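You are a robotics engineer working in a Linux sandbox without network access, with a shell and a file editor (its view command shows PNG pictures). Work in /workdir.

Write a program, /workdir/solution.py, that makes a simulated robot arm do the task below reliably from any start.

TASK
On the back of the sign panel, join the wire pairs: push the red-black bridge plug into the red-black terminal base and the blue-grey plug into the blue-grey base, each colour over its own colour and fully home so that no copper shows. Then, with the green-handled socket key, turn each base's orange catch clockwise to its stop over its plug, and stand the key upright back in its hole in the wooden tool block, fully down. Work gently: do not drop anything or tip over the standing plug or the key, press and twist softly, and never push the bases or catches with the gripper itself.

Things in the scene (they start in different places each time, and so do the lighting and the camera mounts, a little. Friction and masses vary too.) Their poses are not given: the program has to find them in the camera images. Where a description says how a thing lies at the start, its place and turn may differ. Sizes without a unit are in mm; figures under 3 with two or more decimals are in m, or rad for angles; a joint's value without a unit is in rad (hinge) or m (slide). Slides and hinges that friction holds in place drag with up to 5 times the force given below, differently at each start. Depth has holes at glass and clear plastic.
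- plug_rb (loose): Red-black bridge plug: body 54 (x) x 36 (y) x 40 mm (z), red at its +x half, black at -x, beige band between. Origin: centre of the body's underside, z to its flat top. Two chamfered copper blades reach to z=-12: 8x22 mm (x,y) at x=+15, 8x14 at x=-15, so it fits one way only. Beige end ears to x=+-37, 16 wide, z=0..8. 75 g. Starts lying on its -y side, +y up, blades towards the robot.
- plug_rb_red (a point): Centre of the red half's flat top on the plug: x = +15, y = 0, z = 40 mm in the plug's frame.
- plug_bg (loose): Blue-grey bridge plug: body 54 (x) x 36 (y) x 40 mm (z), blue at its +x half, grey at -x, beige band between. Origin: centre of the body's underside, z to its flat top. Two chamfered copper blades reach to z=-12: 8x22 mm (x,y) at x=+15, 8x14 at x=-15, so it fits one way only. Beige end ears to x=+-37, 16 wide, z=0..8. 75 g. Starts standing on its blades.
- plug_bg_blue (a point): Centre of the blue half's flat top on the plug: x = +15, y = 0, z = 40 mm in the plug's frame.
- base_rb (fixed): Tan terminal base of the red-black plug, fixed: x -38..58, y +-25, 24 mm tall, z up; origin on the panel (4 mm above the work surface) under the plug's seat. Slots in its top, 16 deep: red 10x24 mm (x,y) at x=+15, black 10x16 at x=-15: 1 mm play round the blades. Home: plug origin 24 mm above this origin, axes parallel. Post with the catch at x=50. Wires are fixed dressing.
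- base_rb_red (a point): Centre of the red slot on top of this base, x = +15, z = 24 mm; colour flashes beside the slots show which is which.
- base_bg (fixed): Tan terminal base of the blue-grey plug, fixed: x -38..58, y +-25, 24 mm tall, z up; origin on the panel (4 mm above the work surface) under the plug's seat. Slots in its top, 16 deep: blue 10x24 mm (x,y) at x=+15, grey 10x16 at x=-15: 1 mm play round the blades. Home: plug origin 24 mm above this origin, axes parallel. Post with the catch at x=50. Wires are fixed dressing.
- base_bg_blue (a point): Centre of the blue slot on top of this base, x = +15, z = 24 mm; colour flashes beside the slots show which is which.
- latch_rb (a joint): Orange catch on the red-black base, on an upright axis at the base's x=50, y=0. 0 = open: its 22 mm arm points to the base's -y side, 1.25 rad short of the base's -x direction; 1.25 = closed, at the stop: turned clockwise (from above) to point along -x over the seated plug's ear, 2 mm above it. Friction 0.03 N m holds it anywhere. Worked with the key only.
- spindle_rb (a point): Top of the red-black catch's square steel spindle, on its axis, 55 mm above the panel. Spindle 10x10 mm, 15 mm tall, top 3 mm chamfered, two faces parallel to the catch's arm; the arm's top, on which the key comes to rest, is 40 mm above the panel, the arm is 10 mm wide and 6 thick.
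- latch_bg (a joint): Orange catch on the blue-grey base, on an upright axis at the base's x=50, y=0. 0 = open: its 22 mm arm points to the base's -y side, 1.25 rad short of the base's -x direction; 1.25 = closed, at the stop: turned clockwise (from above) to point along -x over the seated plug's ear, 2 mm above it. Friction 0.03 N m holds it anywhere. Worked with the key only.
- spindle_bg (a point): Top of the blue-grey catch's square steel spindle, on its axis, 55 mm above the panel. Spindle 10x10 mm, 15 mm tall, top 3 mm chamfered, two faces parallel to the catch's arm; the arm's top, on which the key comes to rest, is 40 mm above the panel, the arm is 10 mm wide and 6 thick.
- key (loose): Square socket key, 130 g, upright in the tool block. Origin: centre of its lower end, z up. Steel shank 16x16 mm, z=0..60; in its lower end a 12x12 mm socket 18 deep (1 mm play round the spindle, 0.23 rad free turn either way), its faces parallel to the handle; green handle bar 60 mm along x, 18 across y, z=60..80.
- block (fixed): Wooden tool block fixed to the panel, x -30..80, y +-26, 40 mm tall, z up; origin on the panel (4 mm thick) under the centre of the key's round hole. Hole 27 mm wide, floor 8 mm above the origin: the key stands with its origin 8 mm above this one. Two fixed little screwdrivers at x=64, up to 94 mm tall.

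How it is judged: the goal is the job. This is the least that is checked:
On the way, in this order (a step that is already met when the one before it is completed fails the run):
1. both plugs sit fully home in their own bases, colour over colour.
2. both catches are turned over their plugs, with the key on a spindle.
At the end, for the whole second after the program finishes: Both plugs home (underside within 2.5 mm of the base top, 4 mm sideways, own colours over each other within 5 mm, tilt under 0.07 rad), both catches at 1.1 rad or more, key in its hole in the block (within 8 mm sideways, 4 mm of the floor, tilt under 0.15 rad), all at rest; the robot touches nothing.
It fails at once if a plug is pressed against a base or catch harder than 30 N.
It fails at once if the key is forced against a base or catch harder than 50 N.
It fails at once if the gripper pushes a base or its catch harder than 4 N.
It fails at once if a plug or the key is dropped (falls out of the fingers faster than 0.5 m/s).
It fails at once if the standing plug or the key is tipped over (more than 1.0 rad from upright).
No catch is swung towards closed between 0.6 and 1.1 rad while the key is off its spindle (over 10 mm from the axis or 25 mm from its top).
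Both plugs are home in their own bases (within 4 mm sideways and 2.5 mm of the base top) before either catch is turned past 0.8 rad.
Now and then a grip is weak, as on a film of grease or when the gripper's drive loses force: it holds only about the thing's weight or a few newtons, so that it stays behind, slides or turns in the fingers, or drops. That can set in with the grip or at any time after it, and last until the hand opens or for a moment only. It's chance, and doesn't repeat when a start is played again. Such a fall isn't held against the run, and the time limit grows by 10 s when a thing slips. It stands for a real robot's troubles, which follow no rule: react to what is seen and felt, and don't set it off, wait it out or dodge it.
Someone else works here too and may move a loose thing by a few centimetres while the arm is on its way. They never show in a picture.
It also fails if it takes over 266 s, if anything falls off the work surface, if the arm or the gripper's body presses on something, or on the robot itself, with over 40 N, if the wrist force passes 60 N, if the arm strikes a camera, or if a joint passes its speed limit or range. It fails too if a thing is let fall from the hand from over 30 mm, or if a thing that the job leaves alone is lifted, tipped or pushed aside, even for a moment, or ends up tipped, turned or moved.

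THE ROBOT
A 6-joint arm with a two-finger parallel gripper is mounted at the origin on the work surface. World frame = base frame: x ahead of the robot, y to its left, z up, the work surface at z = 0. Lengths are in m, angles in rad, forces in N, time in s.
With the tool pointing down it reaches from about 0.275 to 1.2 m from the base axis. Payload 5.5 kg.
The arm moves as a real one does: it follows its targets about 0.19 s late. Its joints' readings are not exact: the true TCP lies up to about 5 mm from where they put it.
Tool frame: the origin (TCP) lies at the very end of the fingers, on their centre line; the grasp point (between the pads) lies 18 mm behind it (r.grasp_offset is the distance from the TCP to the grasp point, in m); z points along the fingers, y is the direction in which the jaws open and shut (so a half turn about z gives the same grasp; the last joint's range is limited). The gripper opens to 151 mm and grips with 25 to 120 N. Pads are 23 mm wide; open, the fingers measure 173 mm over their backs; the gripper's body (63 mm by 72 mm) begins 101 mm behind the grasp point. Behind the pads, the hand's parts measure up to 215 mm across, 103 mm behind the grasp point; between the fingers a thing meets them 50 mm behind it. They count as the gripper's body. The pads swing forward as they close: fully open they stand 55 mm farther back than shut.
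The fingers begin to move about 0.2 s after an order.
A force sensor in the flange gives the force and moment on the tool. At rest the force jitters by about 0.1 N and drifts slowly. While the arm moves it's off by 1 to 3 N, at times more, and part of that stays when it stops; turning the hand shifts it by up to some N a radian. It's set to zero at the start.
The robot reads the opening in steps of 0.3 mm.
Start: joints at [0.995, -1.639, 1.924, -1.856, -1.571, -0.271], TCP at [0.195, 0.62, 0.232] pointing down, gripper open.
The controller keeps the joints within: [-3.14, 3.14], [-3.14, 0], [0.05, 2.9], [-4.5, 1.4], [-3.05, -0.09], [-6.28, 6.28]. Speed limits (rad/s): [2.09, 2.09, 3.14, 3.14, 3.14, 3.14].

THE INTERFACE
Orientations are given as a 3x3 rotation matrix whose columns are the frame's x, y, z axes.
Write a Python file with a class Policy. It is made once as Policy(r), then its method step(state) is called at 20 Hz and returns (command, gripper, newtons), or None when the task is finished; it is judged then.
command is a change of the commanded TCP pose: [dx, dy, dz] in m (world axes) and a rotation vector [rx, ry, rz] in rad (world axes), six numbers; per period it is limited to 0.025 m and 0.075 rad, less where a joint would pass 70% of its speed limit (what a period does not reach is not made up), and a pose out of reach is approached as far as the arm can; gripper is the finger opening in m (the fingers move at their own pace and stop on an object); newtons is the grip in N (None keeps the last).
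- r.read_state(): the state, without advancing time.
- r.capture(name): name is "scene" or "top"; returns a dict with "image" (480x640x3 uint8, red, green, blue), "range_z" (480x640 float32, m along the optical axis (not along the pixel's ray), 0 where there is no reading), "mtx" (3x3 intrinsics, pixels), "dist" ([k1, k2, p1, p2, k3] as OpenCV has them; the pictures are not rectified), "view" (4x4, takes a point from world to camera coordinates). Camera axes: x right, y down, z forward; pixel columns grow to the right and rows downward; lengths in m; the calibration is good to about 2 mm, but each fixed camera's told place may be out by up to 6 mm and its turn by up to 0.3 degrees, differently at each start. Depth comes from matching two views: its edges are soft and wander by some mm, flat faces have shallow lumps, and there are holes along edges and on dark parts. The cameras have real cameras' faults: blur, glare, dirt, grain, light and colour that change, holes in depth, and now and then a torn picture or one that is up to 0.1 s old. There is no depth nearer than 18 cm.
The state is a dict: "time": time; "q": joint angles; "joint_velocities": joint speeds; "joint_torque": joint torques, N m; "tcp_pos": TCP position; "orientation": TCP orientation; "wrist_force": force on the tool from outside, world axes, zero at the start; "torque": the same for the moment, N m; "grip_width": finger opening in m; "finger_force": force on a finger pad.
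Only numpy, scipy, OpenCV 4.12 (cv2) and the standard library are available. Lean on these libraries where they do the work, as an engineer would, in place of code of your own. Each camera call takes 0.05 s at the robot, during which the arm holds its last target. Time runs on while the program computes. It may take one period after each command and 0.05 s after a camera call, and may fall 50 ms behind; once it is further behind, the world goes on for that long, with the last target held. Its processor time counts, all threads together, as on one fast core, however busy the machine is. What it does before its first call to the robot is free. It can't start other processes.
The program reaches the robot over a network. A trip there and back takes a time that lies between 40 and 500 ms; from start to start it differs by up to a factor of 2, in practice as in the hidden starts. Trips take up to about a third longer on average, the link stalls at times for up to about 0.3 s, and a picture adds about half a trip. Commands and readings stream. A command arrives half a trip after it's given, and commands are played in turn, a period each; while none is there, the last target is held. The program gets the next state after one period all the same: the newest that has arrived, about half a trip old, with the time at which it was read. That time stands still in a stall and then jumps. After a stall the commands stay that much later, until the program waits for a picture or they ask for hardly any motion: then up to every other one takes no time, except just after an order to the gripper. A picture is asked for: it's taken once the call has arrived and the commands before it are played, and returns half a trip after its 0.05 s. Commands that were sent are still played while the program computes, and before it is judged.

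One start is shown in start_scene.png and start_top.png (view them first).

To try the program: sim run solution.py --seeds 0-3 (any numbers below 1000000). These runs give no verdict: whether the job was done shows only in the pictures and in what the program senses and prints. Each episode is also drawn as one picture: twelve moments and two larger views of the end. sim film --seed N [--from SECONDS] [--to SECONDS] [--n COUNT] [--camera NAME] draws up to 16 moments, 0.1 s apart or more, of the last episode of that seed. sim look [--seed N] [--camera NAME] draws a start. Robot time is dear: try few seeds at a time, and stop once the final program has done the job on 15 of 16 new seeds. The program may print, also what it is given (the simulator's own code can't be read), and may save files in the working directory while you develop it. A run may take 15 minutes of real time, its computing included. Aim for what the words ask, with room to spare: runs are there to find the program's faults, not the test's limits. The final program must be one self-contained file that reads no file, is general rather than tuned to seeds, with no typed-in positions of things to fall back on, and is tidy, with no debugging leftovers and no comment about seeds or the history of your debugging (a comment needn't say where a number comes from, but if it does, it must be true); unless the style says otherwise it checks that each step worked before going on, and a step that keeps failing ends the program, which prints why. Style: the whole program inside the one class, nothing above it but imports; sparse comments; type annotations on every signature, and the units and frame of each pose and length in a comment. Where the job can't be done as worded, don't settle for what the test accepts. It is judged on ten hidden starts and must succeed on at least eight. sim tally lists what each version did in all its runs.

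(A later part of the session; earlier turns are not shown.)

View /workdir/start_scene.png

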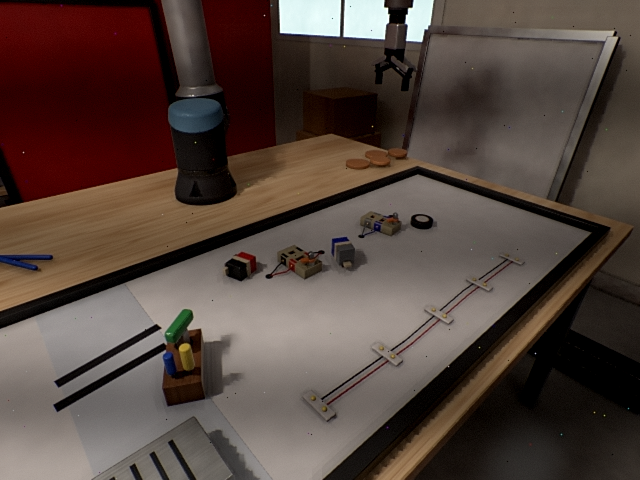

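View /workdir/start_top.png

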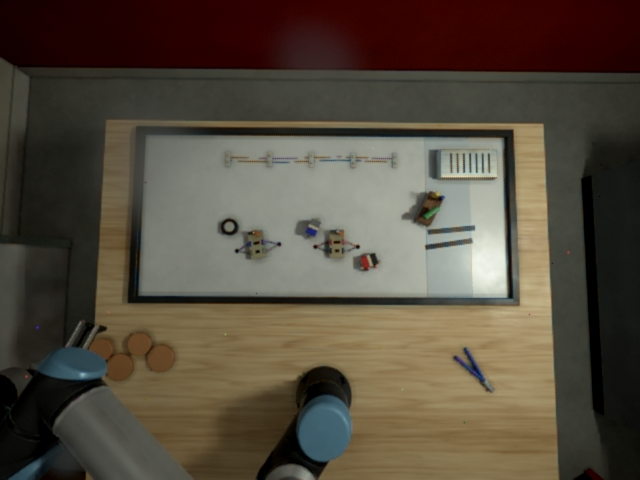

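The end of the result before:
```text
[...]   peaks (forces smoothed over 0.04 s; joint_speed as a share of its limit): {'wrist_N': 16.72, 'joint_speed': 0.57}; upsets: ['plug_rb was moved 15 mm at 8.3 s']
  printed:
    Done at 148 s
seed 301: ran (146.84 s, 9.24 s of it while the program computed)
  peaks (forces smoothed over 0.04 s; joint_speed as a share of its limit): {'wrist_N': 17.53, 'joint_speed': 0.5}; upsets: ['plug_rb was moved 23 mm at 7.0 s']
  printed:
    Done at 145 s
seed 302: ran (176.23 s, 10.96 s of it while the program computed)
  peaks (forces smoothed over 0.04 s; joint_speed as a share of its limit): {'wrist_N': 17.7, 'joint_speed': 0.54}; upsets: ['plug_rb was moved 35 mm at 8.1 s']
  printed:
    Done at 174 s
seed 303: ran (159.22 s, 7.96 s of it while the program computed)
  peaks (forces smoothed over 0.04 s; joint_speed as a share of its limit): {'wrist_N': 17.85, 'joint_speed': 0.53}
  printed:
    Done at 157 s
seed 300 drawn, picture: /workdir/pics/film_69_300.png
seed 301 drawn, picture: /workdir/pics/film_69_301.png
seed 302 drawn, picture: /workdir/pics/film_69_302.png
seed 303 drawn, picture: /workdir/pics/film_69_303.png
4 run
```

```bash
cd /workdir && cat > ends.py <<'E'
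import cv2,sys,glob,numpy as np
rows=[]
for s in sys.argv[1:]:
    f=sorted(glob.glob('pics/film_*_%s.png'%s),key=lambda f:int(f.split('_')[1]))[-1];im=cv2.imread(f)
    a=cv2.resize(im[810:1030,800:1060],None,fx=2.6,fy=2.6,interpolation=cv2.INTER_CUBIC)
    cv2.putText(a,s,(10,30),0,1,(0,255,255),2);rows.append(a)
cv2.imwrite('z0.png',np.vstack([np.hstack(rows[i:i+2]) for i in range(0,len(rows),2)]))
E
python3 ends.py 300 301 302 303
```

View /workdir/z0.png

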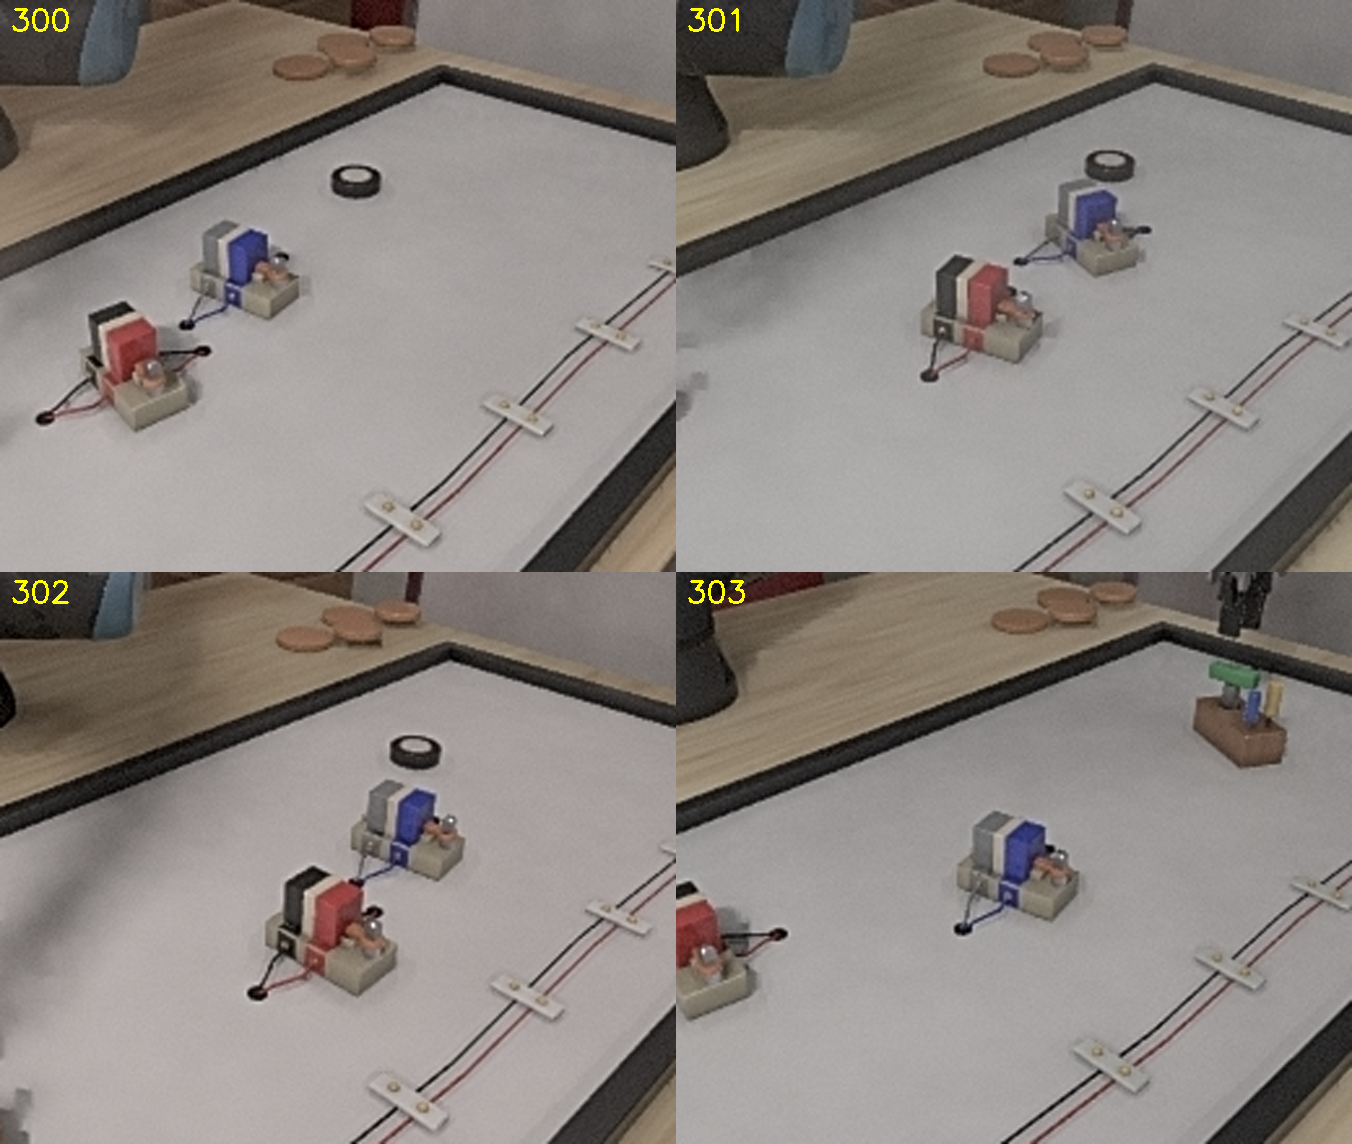

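```bash
cd /workdir && sed -i 's/im\[810:1030,800:1060\],None,fx=2.6,fy=2.6/im[805:1075,680:1070],None,fx=2.1,fy=2.1/' ends.py && sim run solution.py --seeds 304-307; python3 ends.py 300 301 302 303; cp z0.png z1.png; python3 ends.py 304 305 306 307
```

View /workdir/z1.png

View /workdir/z0.png

```text
seed 304: ran (159.73 s, 9.3 s of it while the program computed)
  peaks (forces smoothed over 0.04 s; joint_speed as a share of its limit): {'wrist_N': 13.55, 'joint_speed': 0.66}
  printed:
    Done at 158 s
seed 305: ran (150.97 s, 11.28 s of it while the program computed)
  peaks (forces smoothed over 0.04 s; joint_speed as a share of its limit): {'wrist_N': 12.01, 'joint_speed': 0.55}; upsets: ['plug_rb was moved 32 mm at 7.3 s']
  printed:
    Done at 149 s
seed 306: ran (144.07 s, 11.54 s of it while the program computed)
  peaks (forces smoothed over 0.04 s; joint_speed as a share of its limit): {'wrist_N': 16.45, 'joint_speed': 0.52}; upsets: ['plug_rb was moved 31 mm at 7.9 s']
  printed:
    Done at 142 s
seed 307: ran (159.59 s, 11.17 s of it while the program computed)
  peaks (forces smoothed over 0.04 s; joint_speed as a share of its limit): {'wrist_N': 17.21, 'joint_speed': 0.56}
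  printed:
    Done at 158 s
seed 304 drawn, picture: /workdir/pics/film_73_304.png
seed 305 drawn, picture: /workdir/pics/film_73_305.png
seed 306 drawn, picture: /workdir/pics/film_73_306.png
seed 307 drawn, picture: /workdir/pics/film_73_307.png
4 run
```

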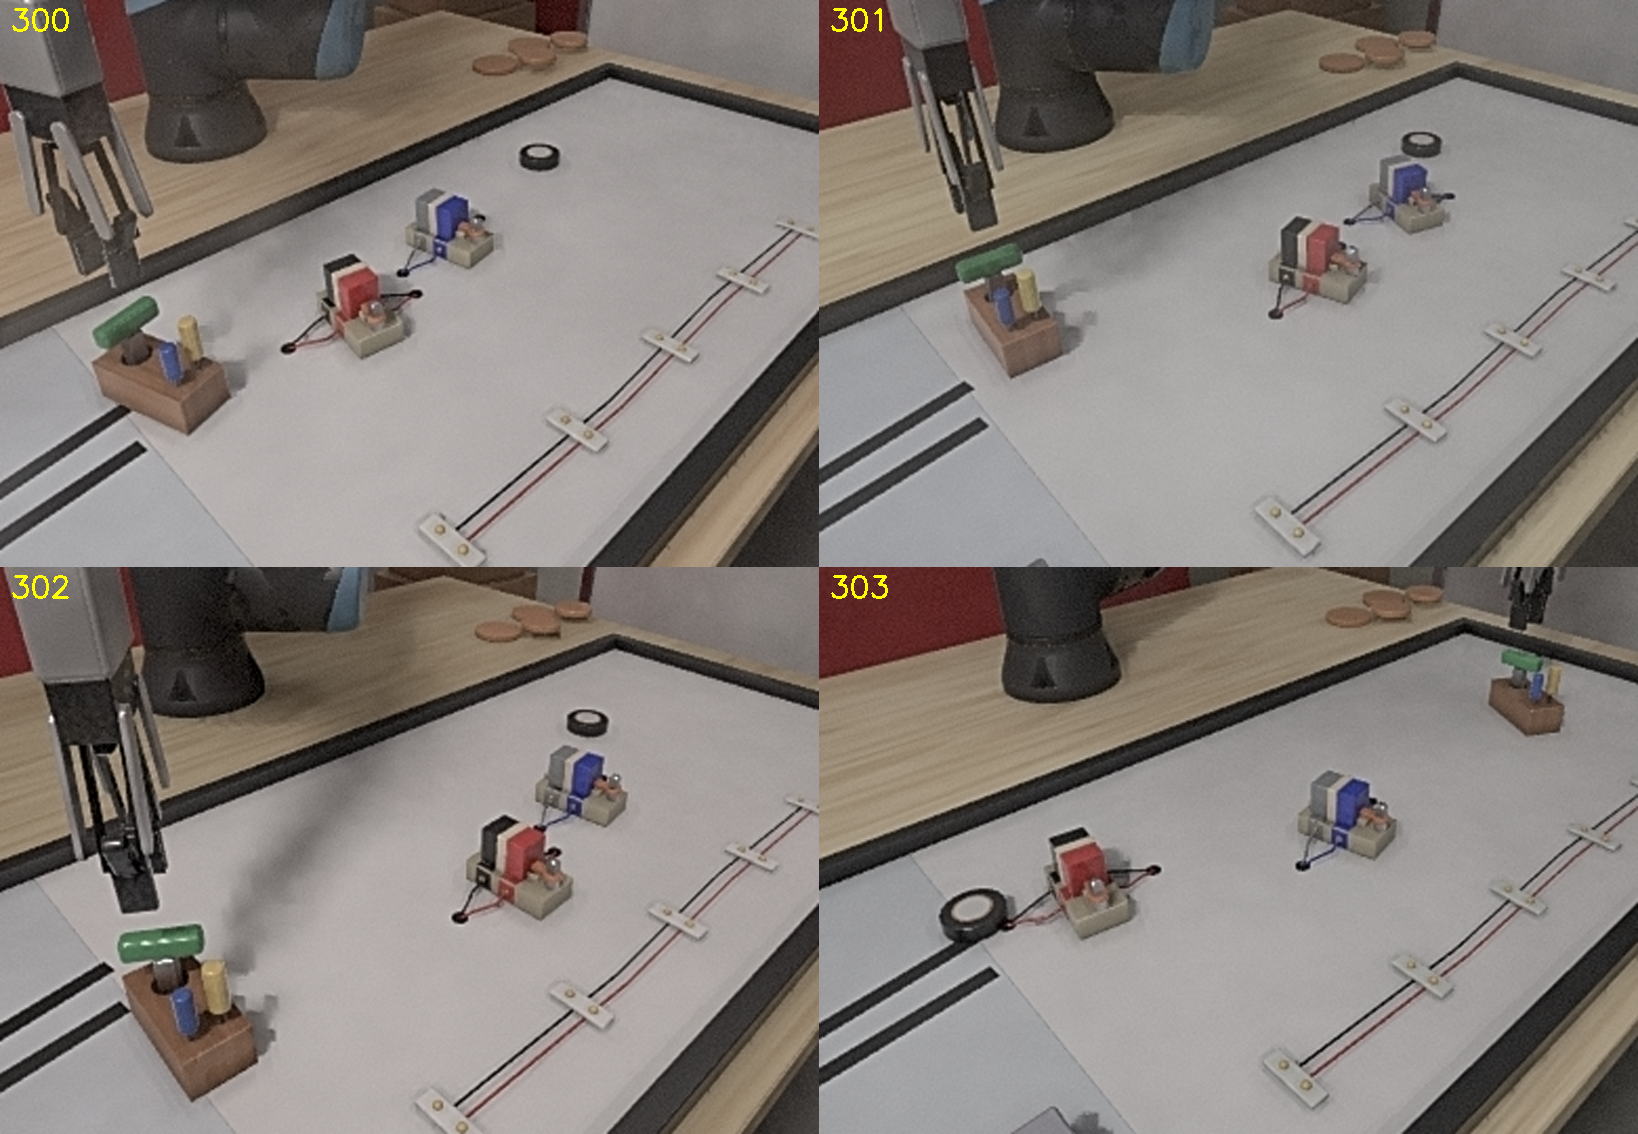

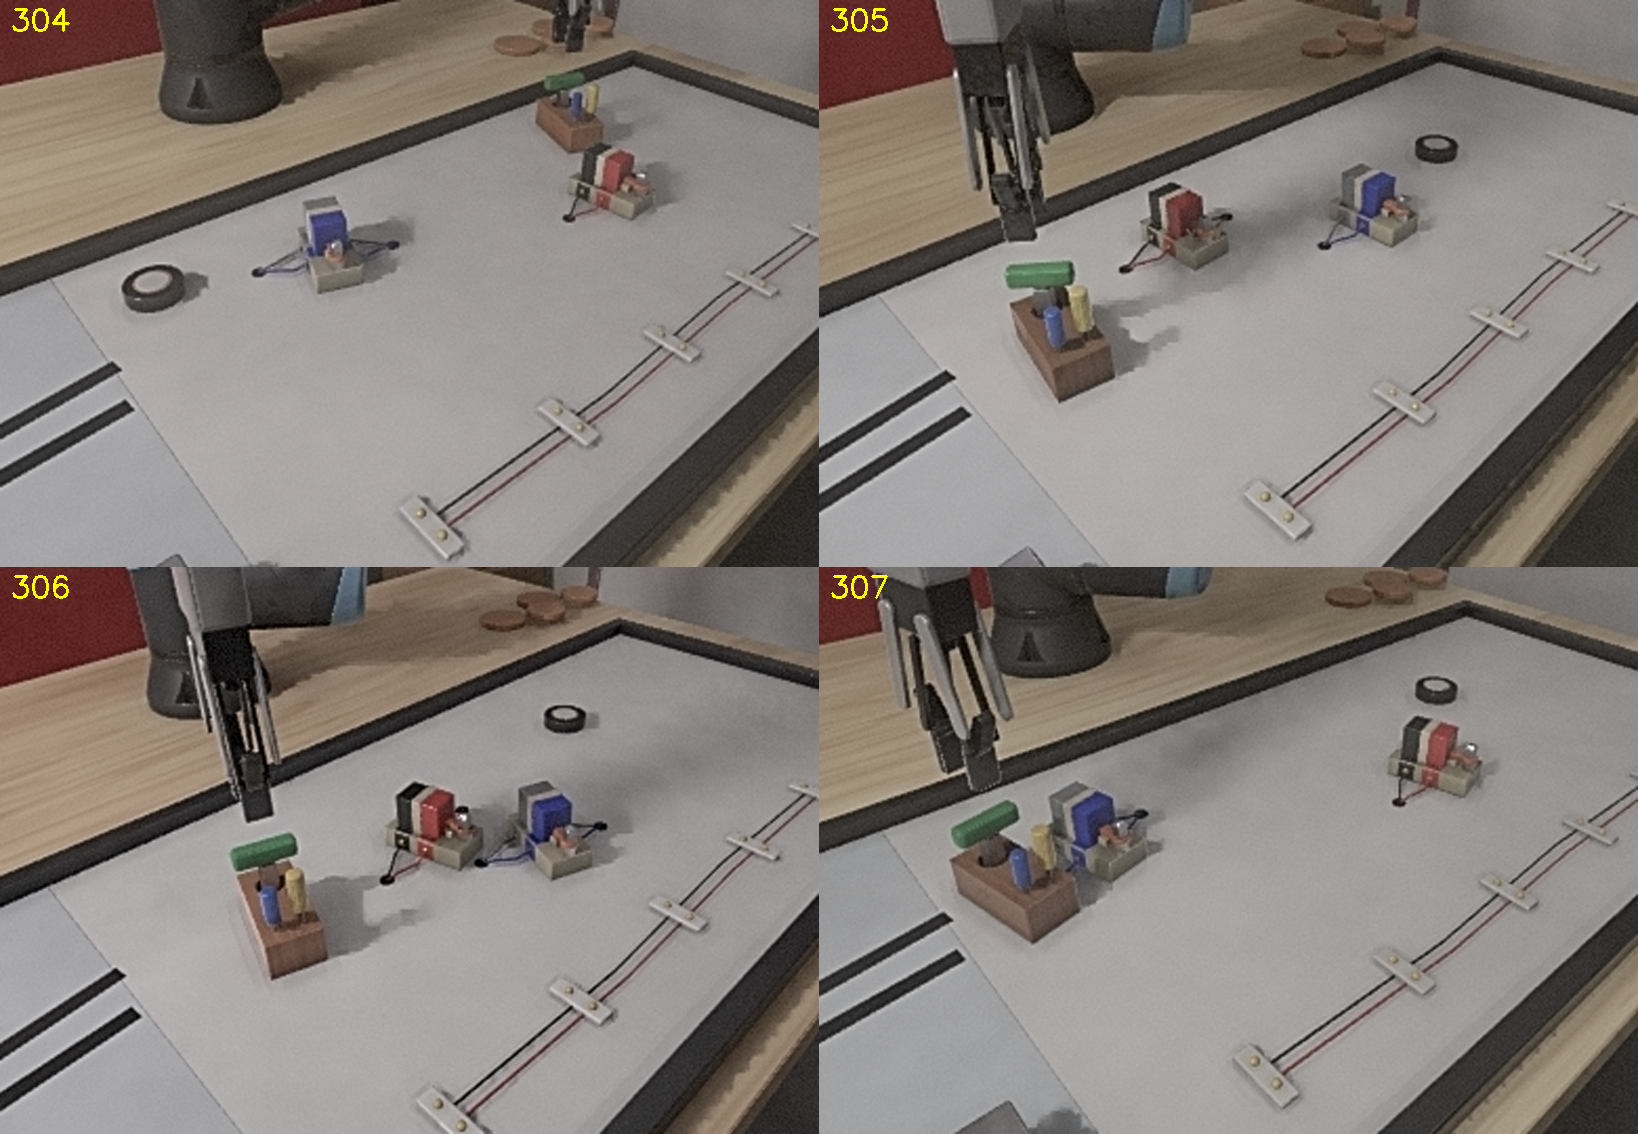

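```bash
cd /workdir && sim run solution.py --seeds 308-311; python3 ends.py 308 309 310 311
```

View /workdir/z0.png

```text
seed 308: ran (155.69 s, 9.41 s of it while the program computed)
  peaks (forces smoothed over 0.04 s; joint_speed as a share of its limit): {'wrist_N': 12.03, 'joint_speed': 0.44}; upsets: ['plug_rb was moved 21 mm at 8.1 s']
  printed:
    Done at 154 s
seed 309: ran (169.32 s, 10.46 s of it while the program computed)
  peaks (forces smoothed over 0.04 s; joint_speed as a share of its limit): {'wrist_N': 14.83, 'joint_speed': 0.6}
  printed:
    Done at 167 s
seed 310: ran (145.22 s, 10.46 s of it while the program computed)
  peaks (forces smoothed over 0.04 s; joint_speed as a share of its limit): {'wrist_N': 18.2, 'joint_speed': 0.49}
  printed:
    Done at 143 s
seed 311: ran (155.6 s, 9.47 s of it while the program computed)
  peaks (forces smoothed over 0.04 s; joint_speed as a share of its limit): {'wrist_N': 19.0, 'joint_speed': 0.55}
  printed:
    Done at 154 s
seed 308 drawn, picture: /workdir/pics/film_77_308.png
seed 309 drawn, picture: /workdir/pics/film_77_309.png
seed 310 drawn, picture: /workdir/pics/film_77_310.png
seed 311 drawn, picture: /workdir/pics/film_77_311.png
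4 run
```

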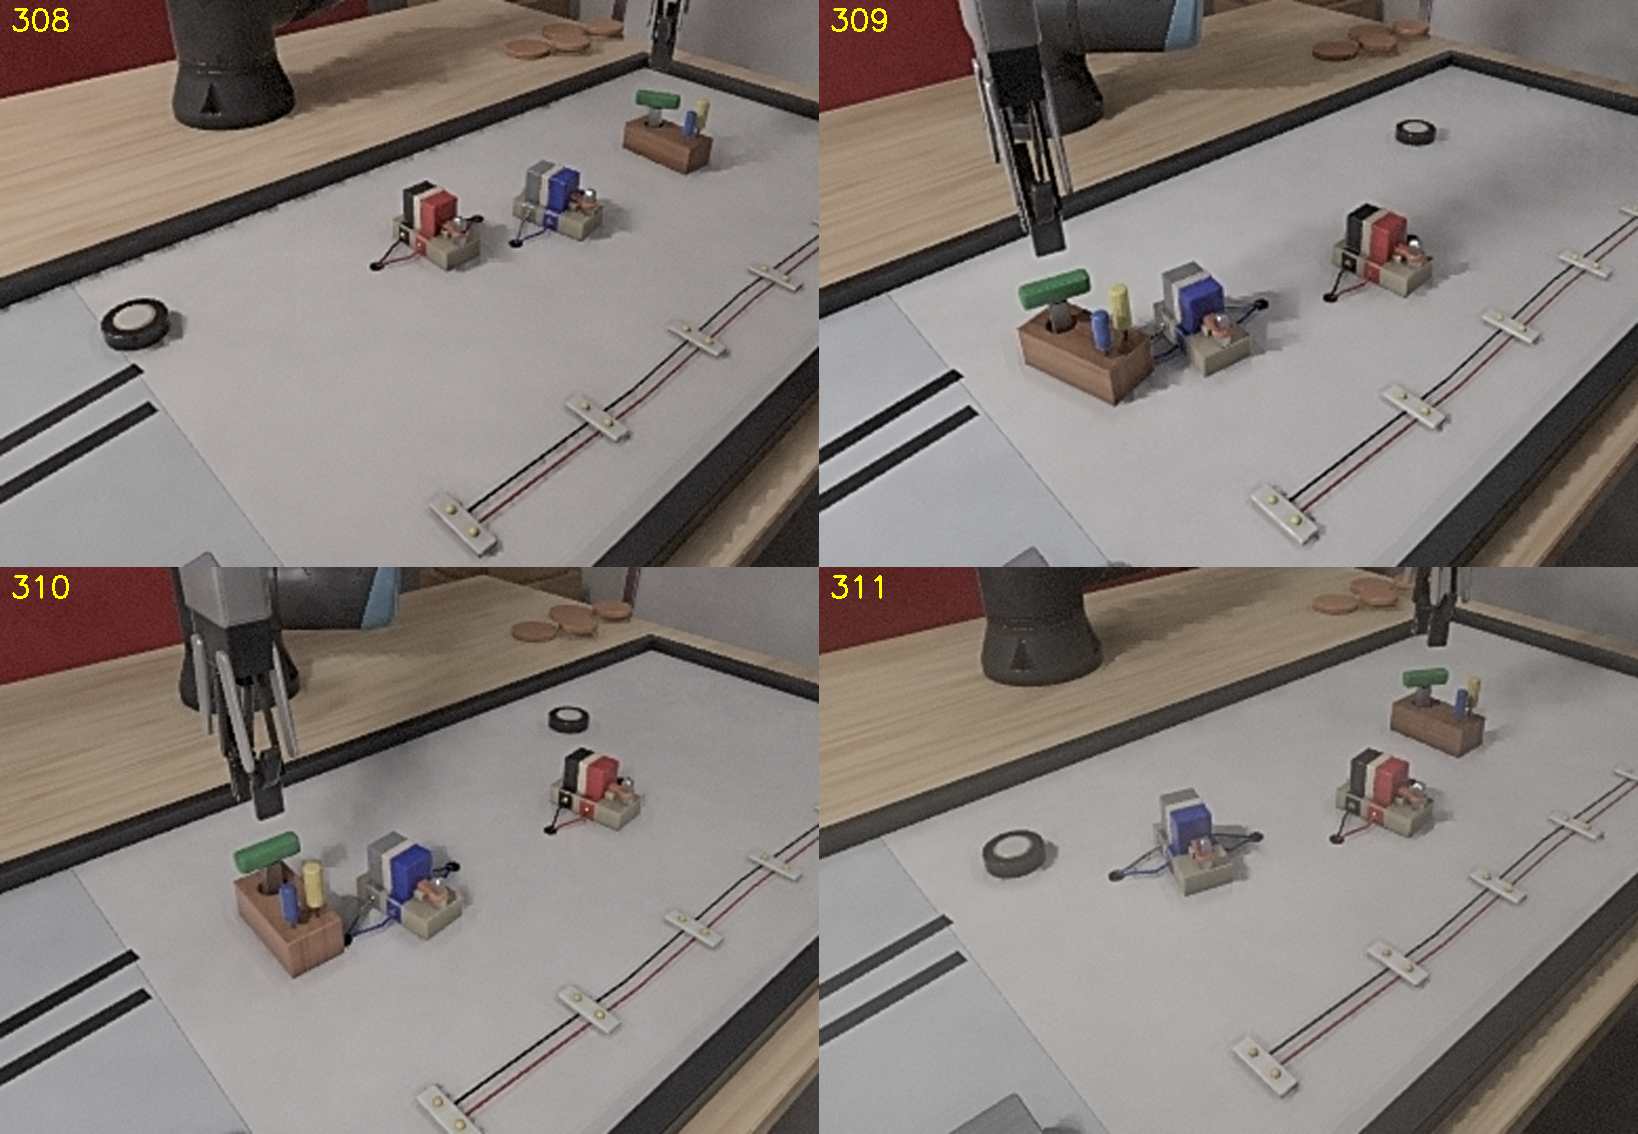

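```bash
cd /workdir && sim run solution.py --seeds 312-315; python3 ends.py 312 313 314 315; sim tally | tail -8
```

View /workdir/z0.png

```text
seed 312: ran (143.15 s, 10.62 s of it while the program computed)
  peaks (forces smoothed over 0.04 s; joint_speed as a share of its limit): {'wrist_N': 12.01, 'joint_speed': 0.49}; upsets: ['plug_rb was moved 31 mm at 7.8 s']
  printed:
    Done at 141 s
seed 313: ran (154.79 s, 10.55 s of it while the program computed)
  peaks (forces smoothed over 0.04 s; joint_speed as a share of its limit): {'wrist_N': 17.5, 'joint_speed': 0.67}; upsets: ['plug_rb was moved 16 mm at 7.3 s']
  printed:
    Done at 153 s
seed 314: ran (198.35 s, 20.64 s of it while the program computed)
  peaks (forces smoothed over 0.04 s; joint_speed as a share of its limit): {'wrist_N': 47.26, 'joint_speed': 0.7}; upsets: ['plug_rb was moved 18 mm at 7.2 s']
  printed:
    53 s, seat plug bg: plug_bg is not where it was
    90 s, close catch bg: key is not where it was
    111 s, close catch bg: the fingers get no proper hold of key
    Done at 196 s
seed 315: ran (167.16 s, 10.91 s of it while the program computed)
  peaks (forces smoothed over 0.04 s; joint_speed as a share of its limit): {'wrist_N': 17.77, 'joint_speed': 0.58}
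  printed:
    Done at 165 s
seed 312 drawn, picture: /workdir/pics/film_81_312.png
seed 313 drawn, picture: /workdir/pics/film_81_313.png
seed 314 drawn, picture: /workdir/pics/film_81_314.png
seed 315 drawn, picture: /workdir/pics/film_81_315.png
4 run
version 9, inj.py: 1 runs, on seeds 7; peak wrist force 22 N, highest fall 83 mm, largest shift of a thing to be left alone 0 mm
version 10, inj.py: 1 runs, on seeds 7; peak wrist force 60 N, highest fall 63 mm, largest shift of a thing to be left alone 0 mm
version 11, inj2.py: 2 runs, on seeds 8-9; peak wrist force 17 N, highest fall 84 mm, largest shift of a thing to be left alone 0 mm
version 12, inj.py: 1 runs, on seeds 7; peak wrist force 22 N, highest fall 73 mm, largest shift of a thing to be left alone 0 mm
version 13, dev.py: 4 runs, on seeds 200-203; peak wrist force 25 N, highest fall 0 mm, largest shift of a thing to be left alone 0 mm
version 14, short.py: 1 runs, on seeds 203; peak wrist force 25 N, highest fall 0 mm, largest shift of a thing to be left alone 0 mm
version 15, dev.py: 4 runs, on seeds 203-206; peak wrist force 25 N, highest fall 0 mm, largest shift of a thing to be left alone 0 mm
version 16, solution.py as it stands: 16 runs, on seeds 300-315; peak wrist force 47 N, highest fall 0 mm, largest shift of a thing to be left alone 0 mm
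```

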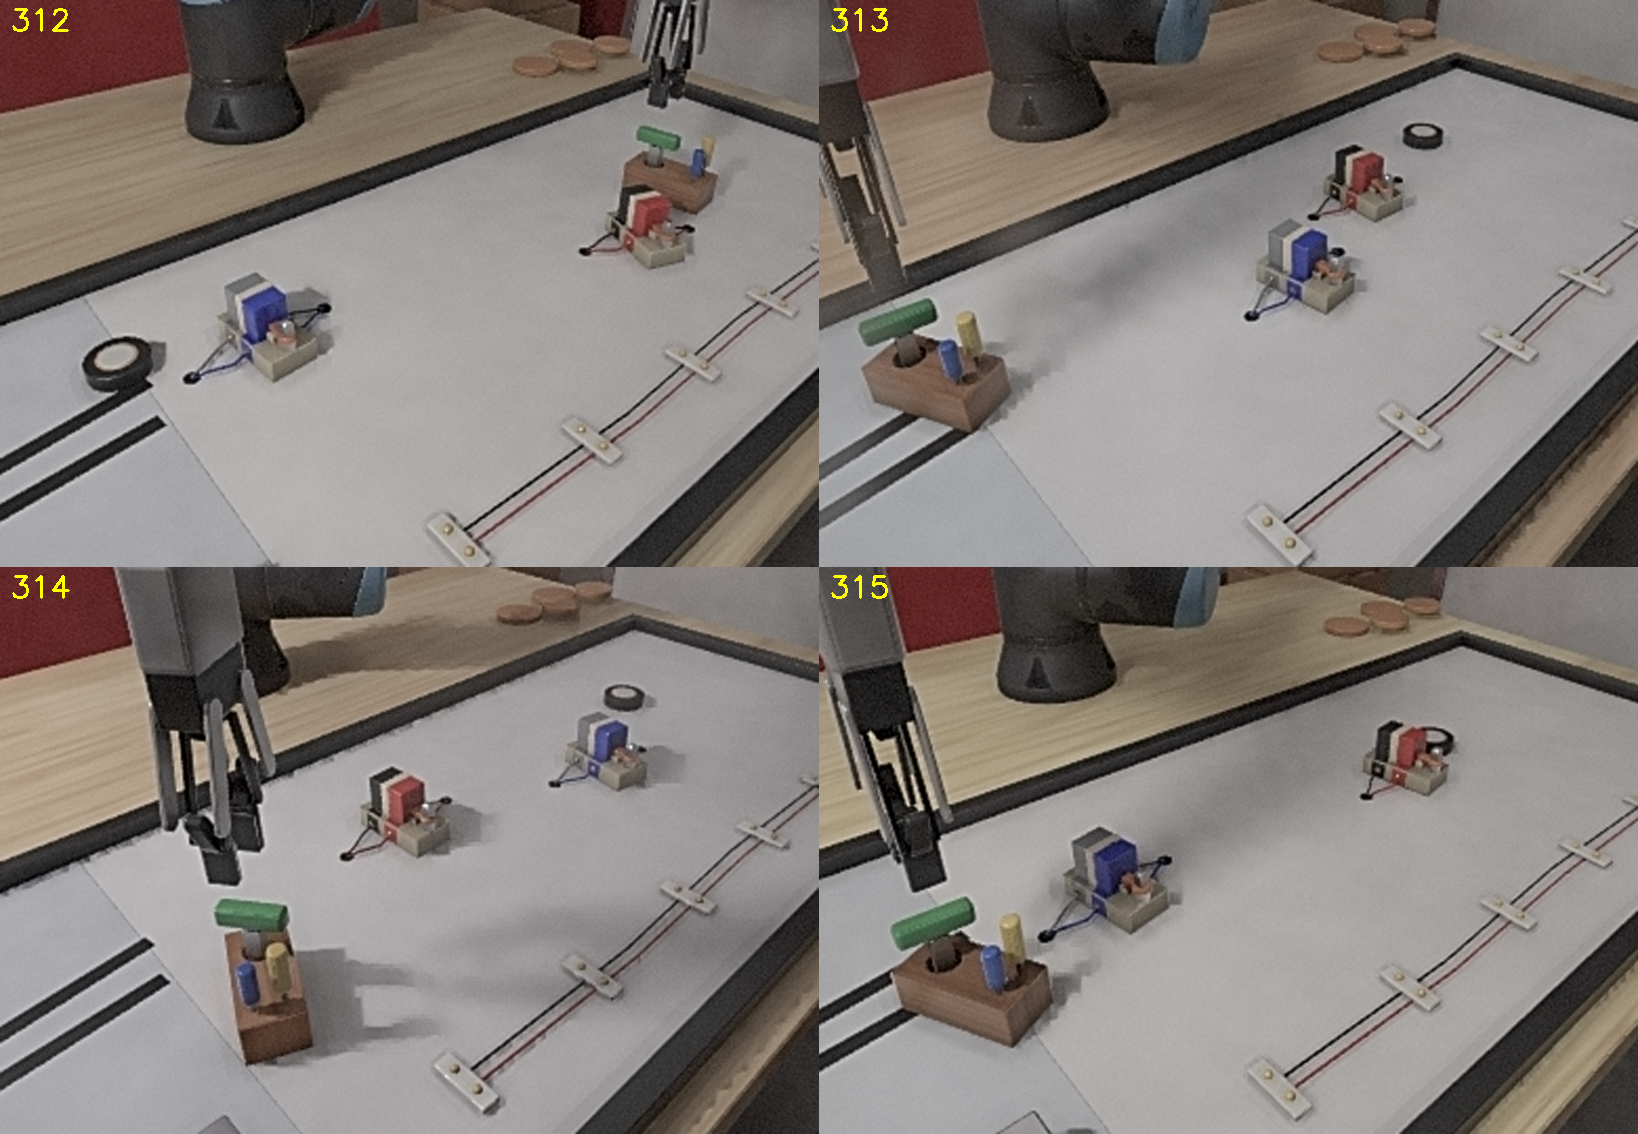

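```bash
cd /workdir && sim film --seed 314 --from 48 --to 66 --n 8 && cp pics/part_*_314.png a314.png; sim film --seed 314 --from 86 --to 116 --n 16; ls -t pics | head -3
```

```text
picture: /workdir/pics/part_2_314.png
picture: /workdir/pics/part_3_314.png
part_3_314.png
part_2_314.png
film_81_315.png
```

View /workdir/pics/part_2_314.png

View /workdir/pics/part_3_314.png

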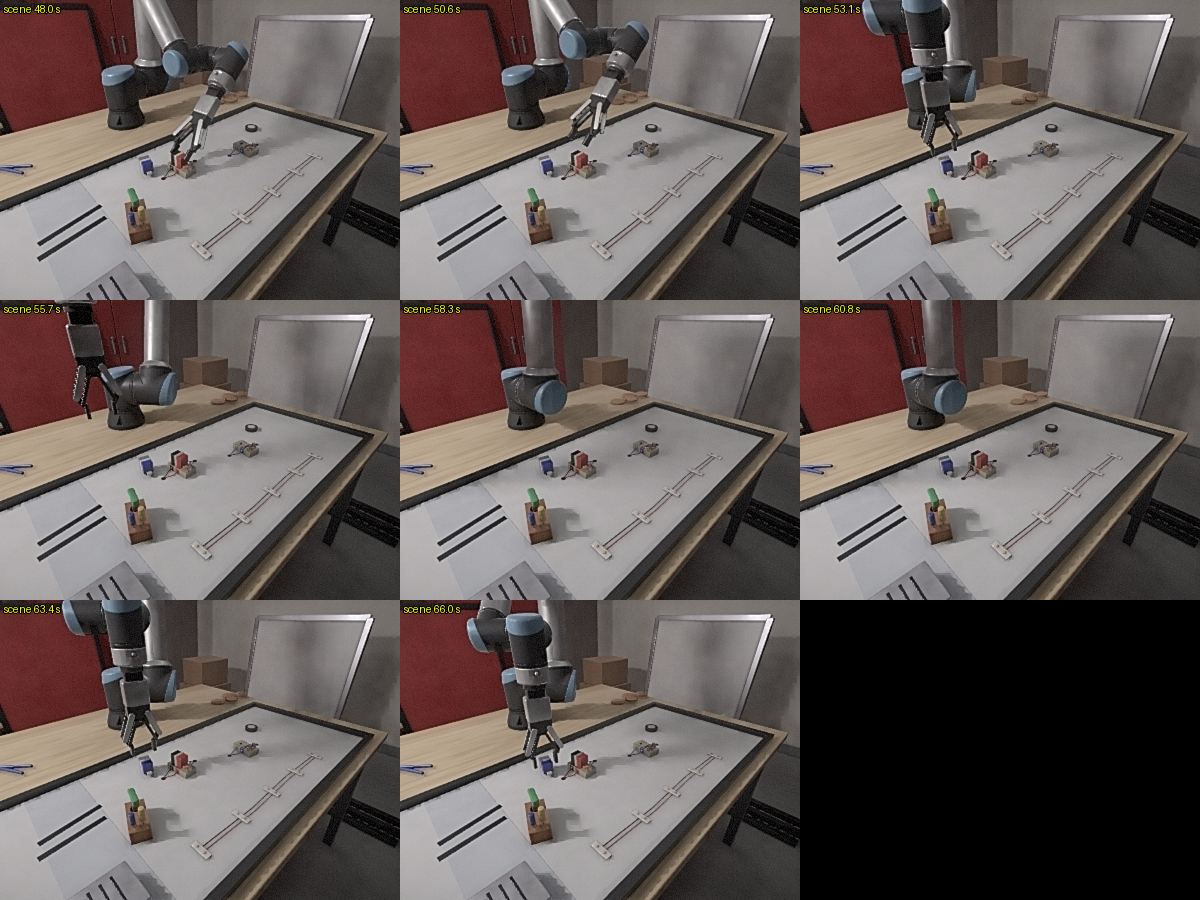

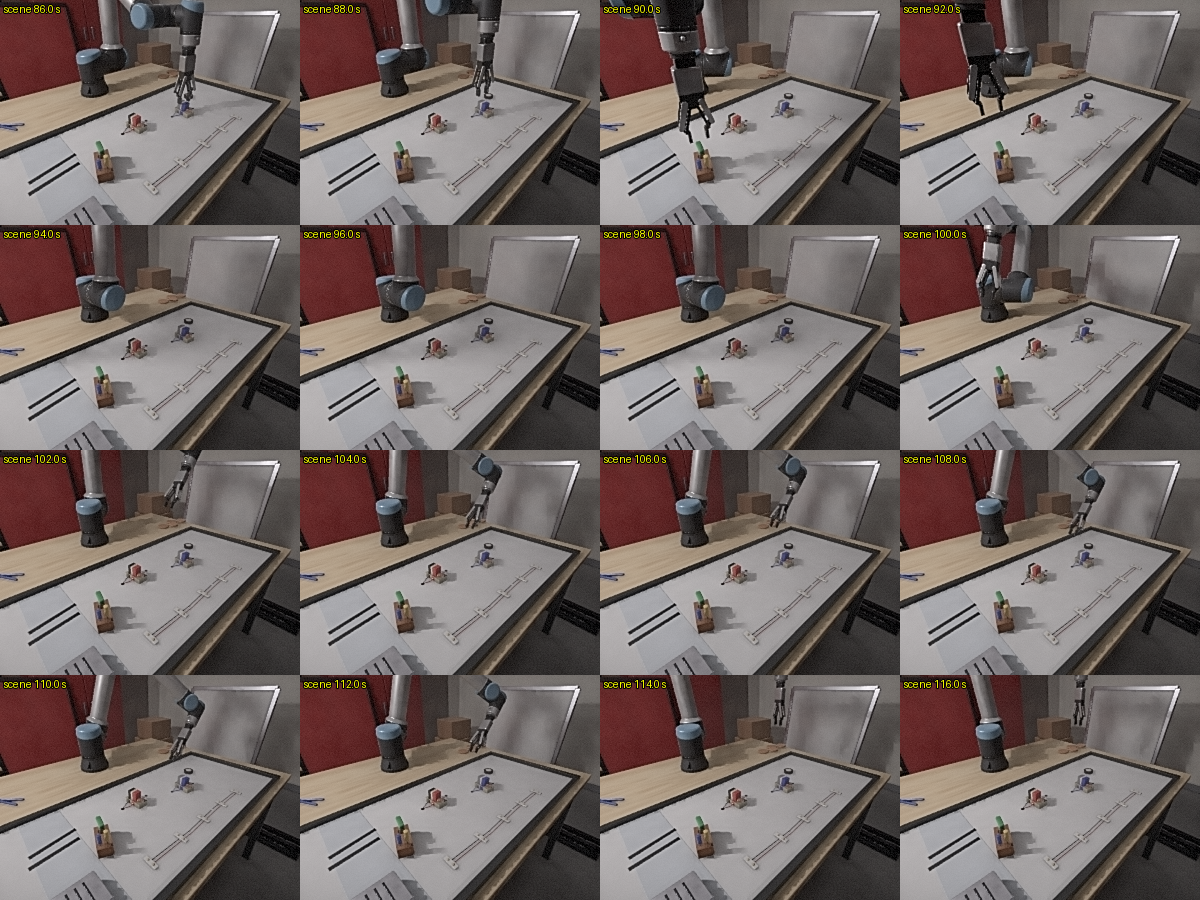

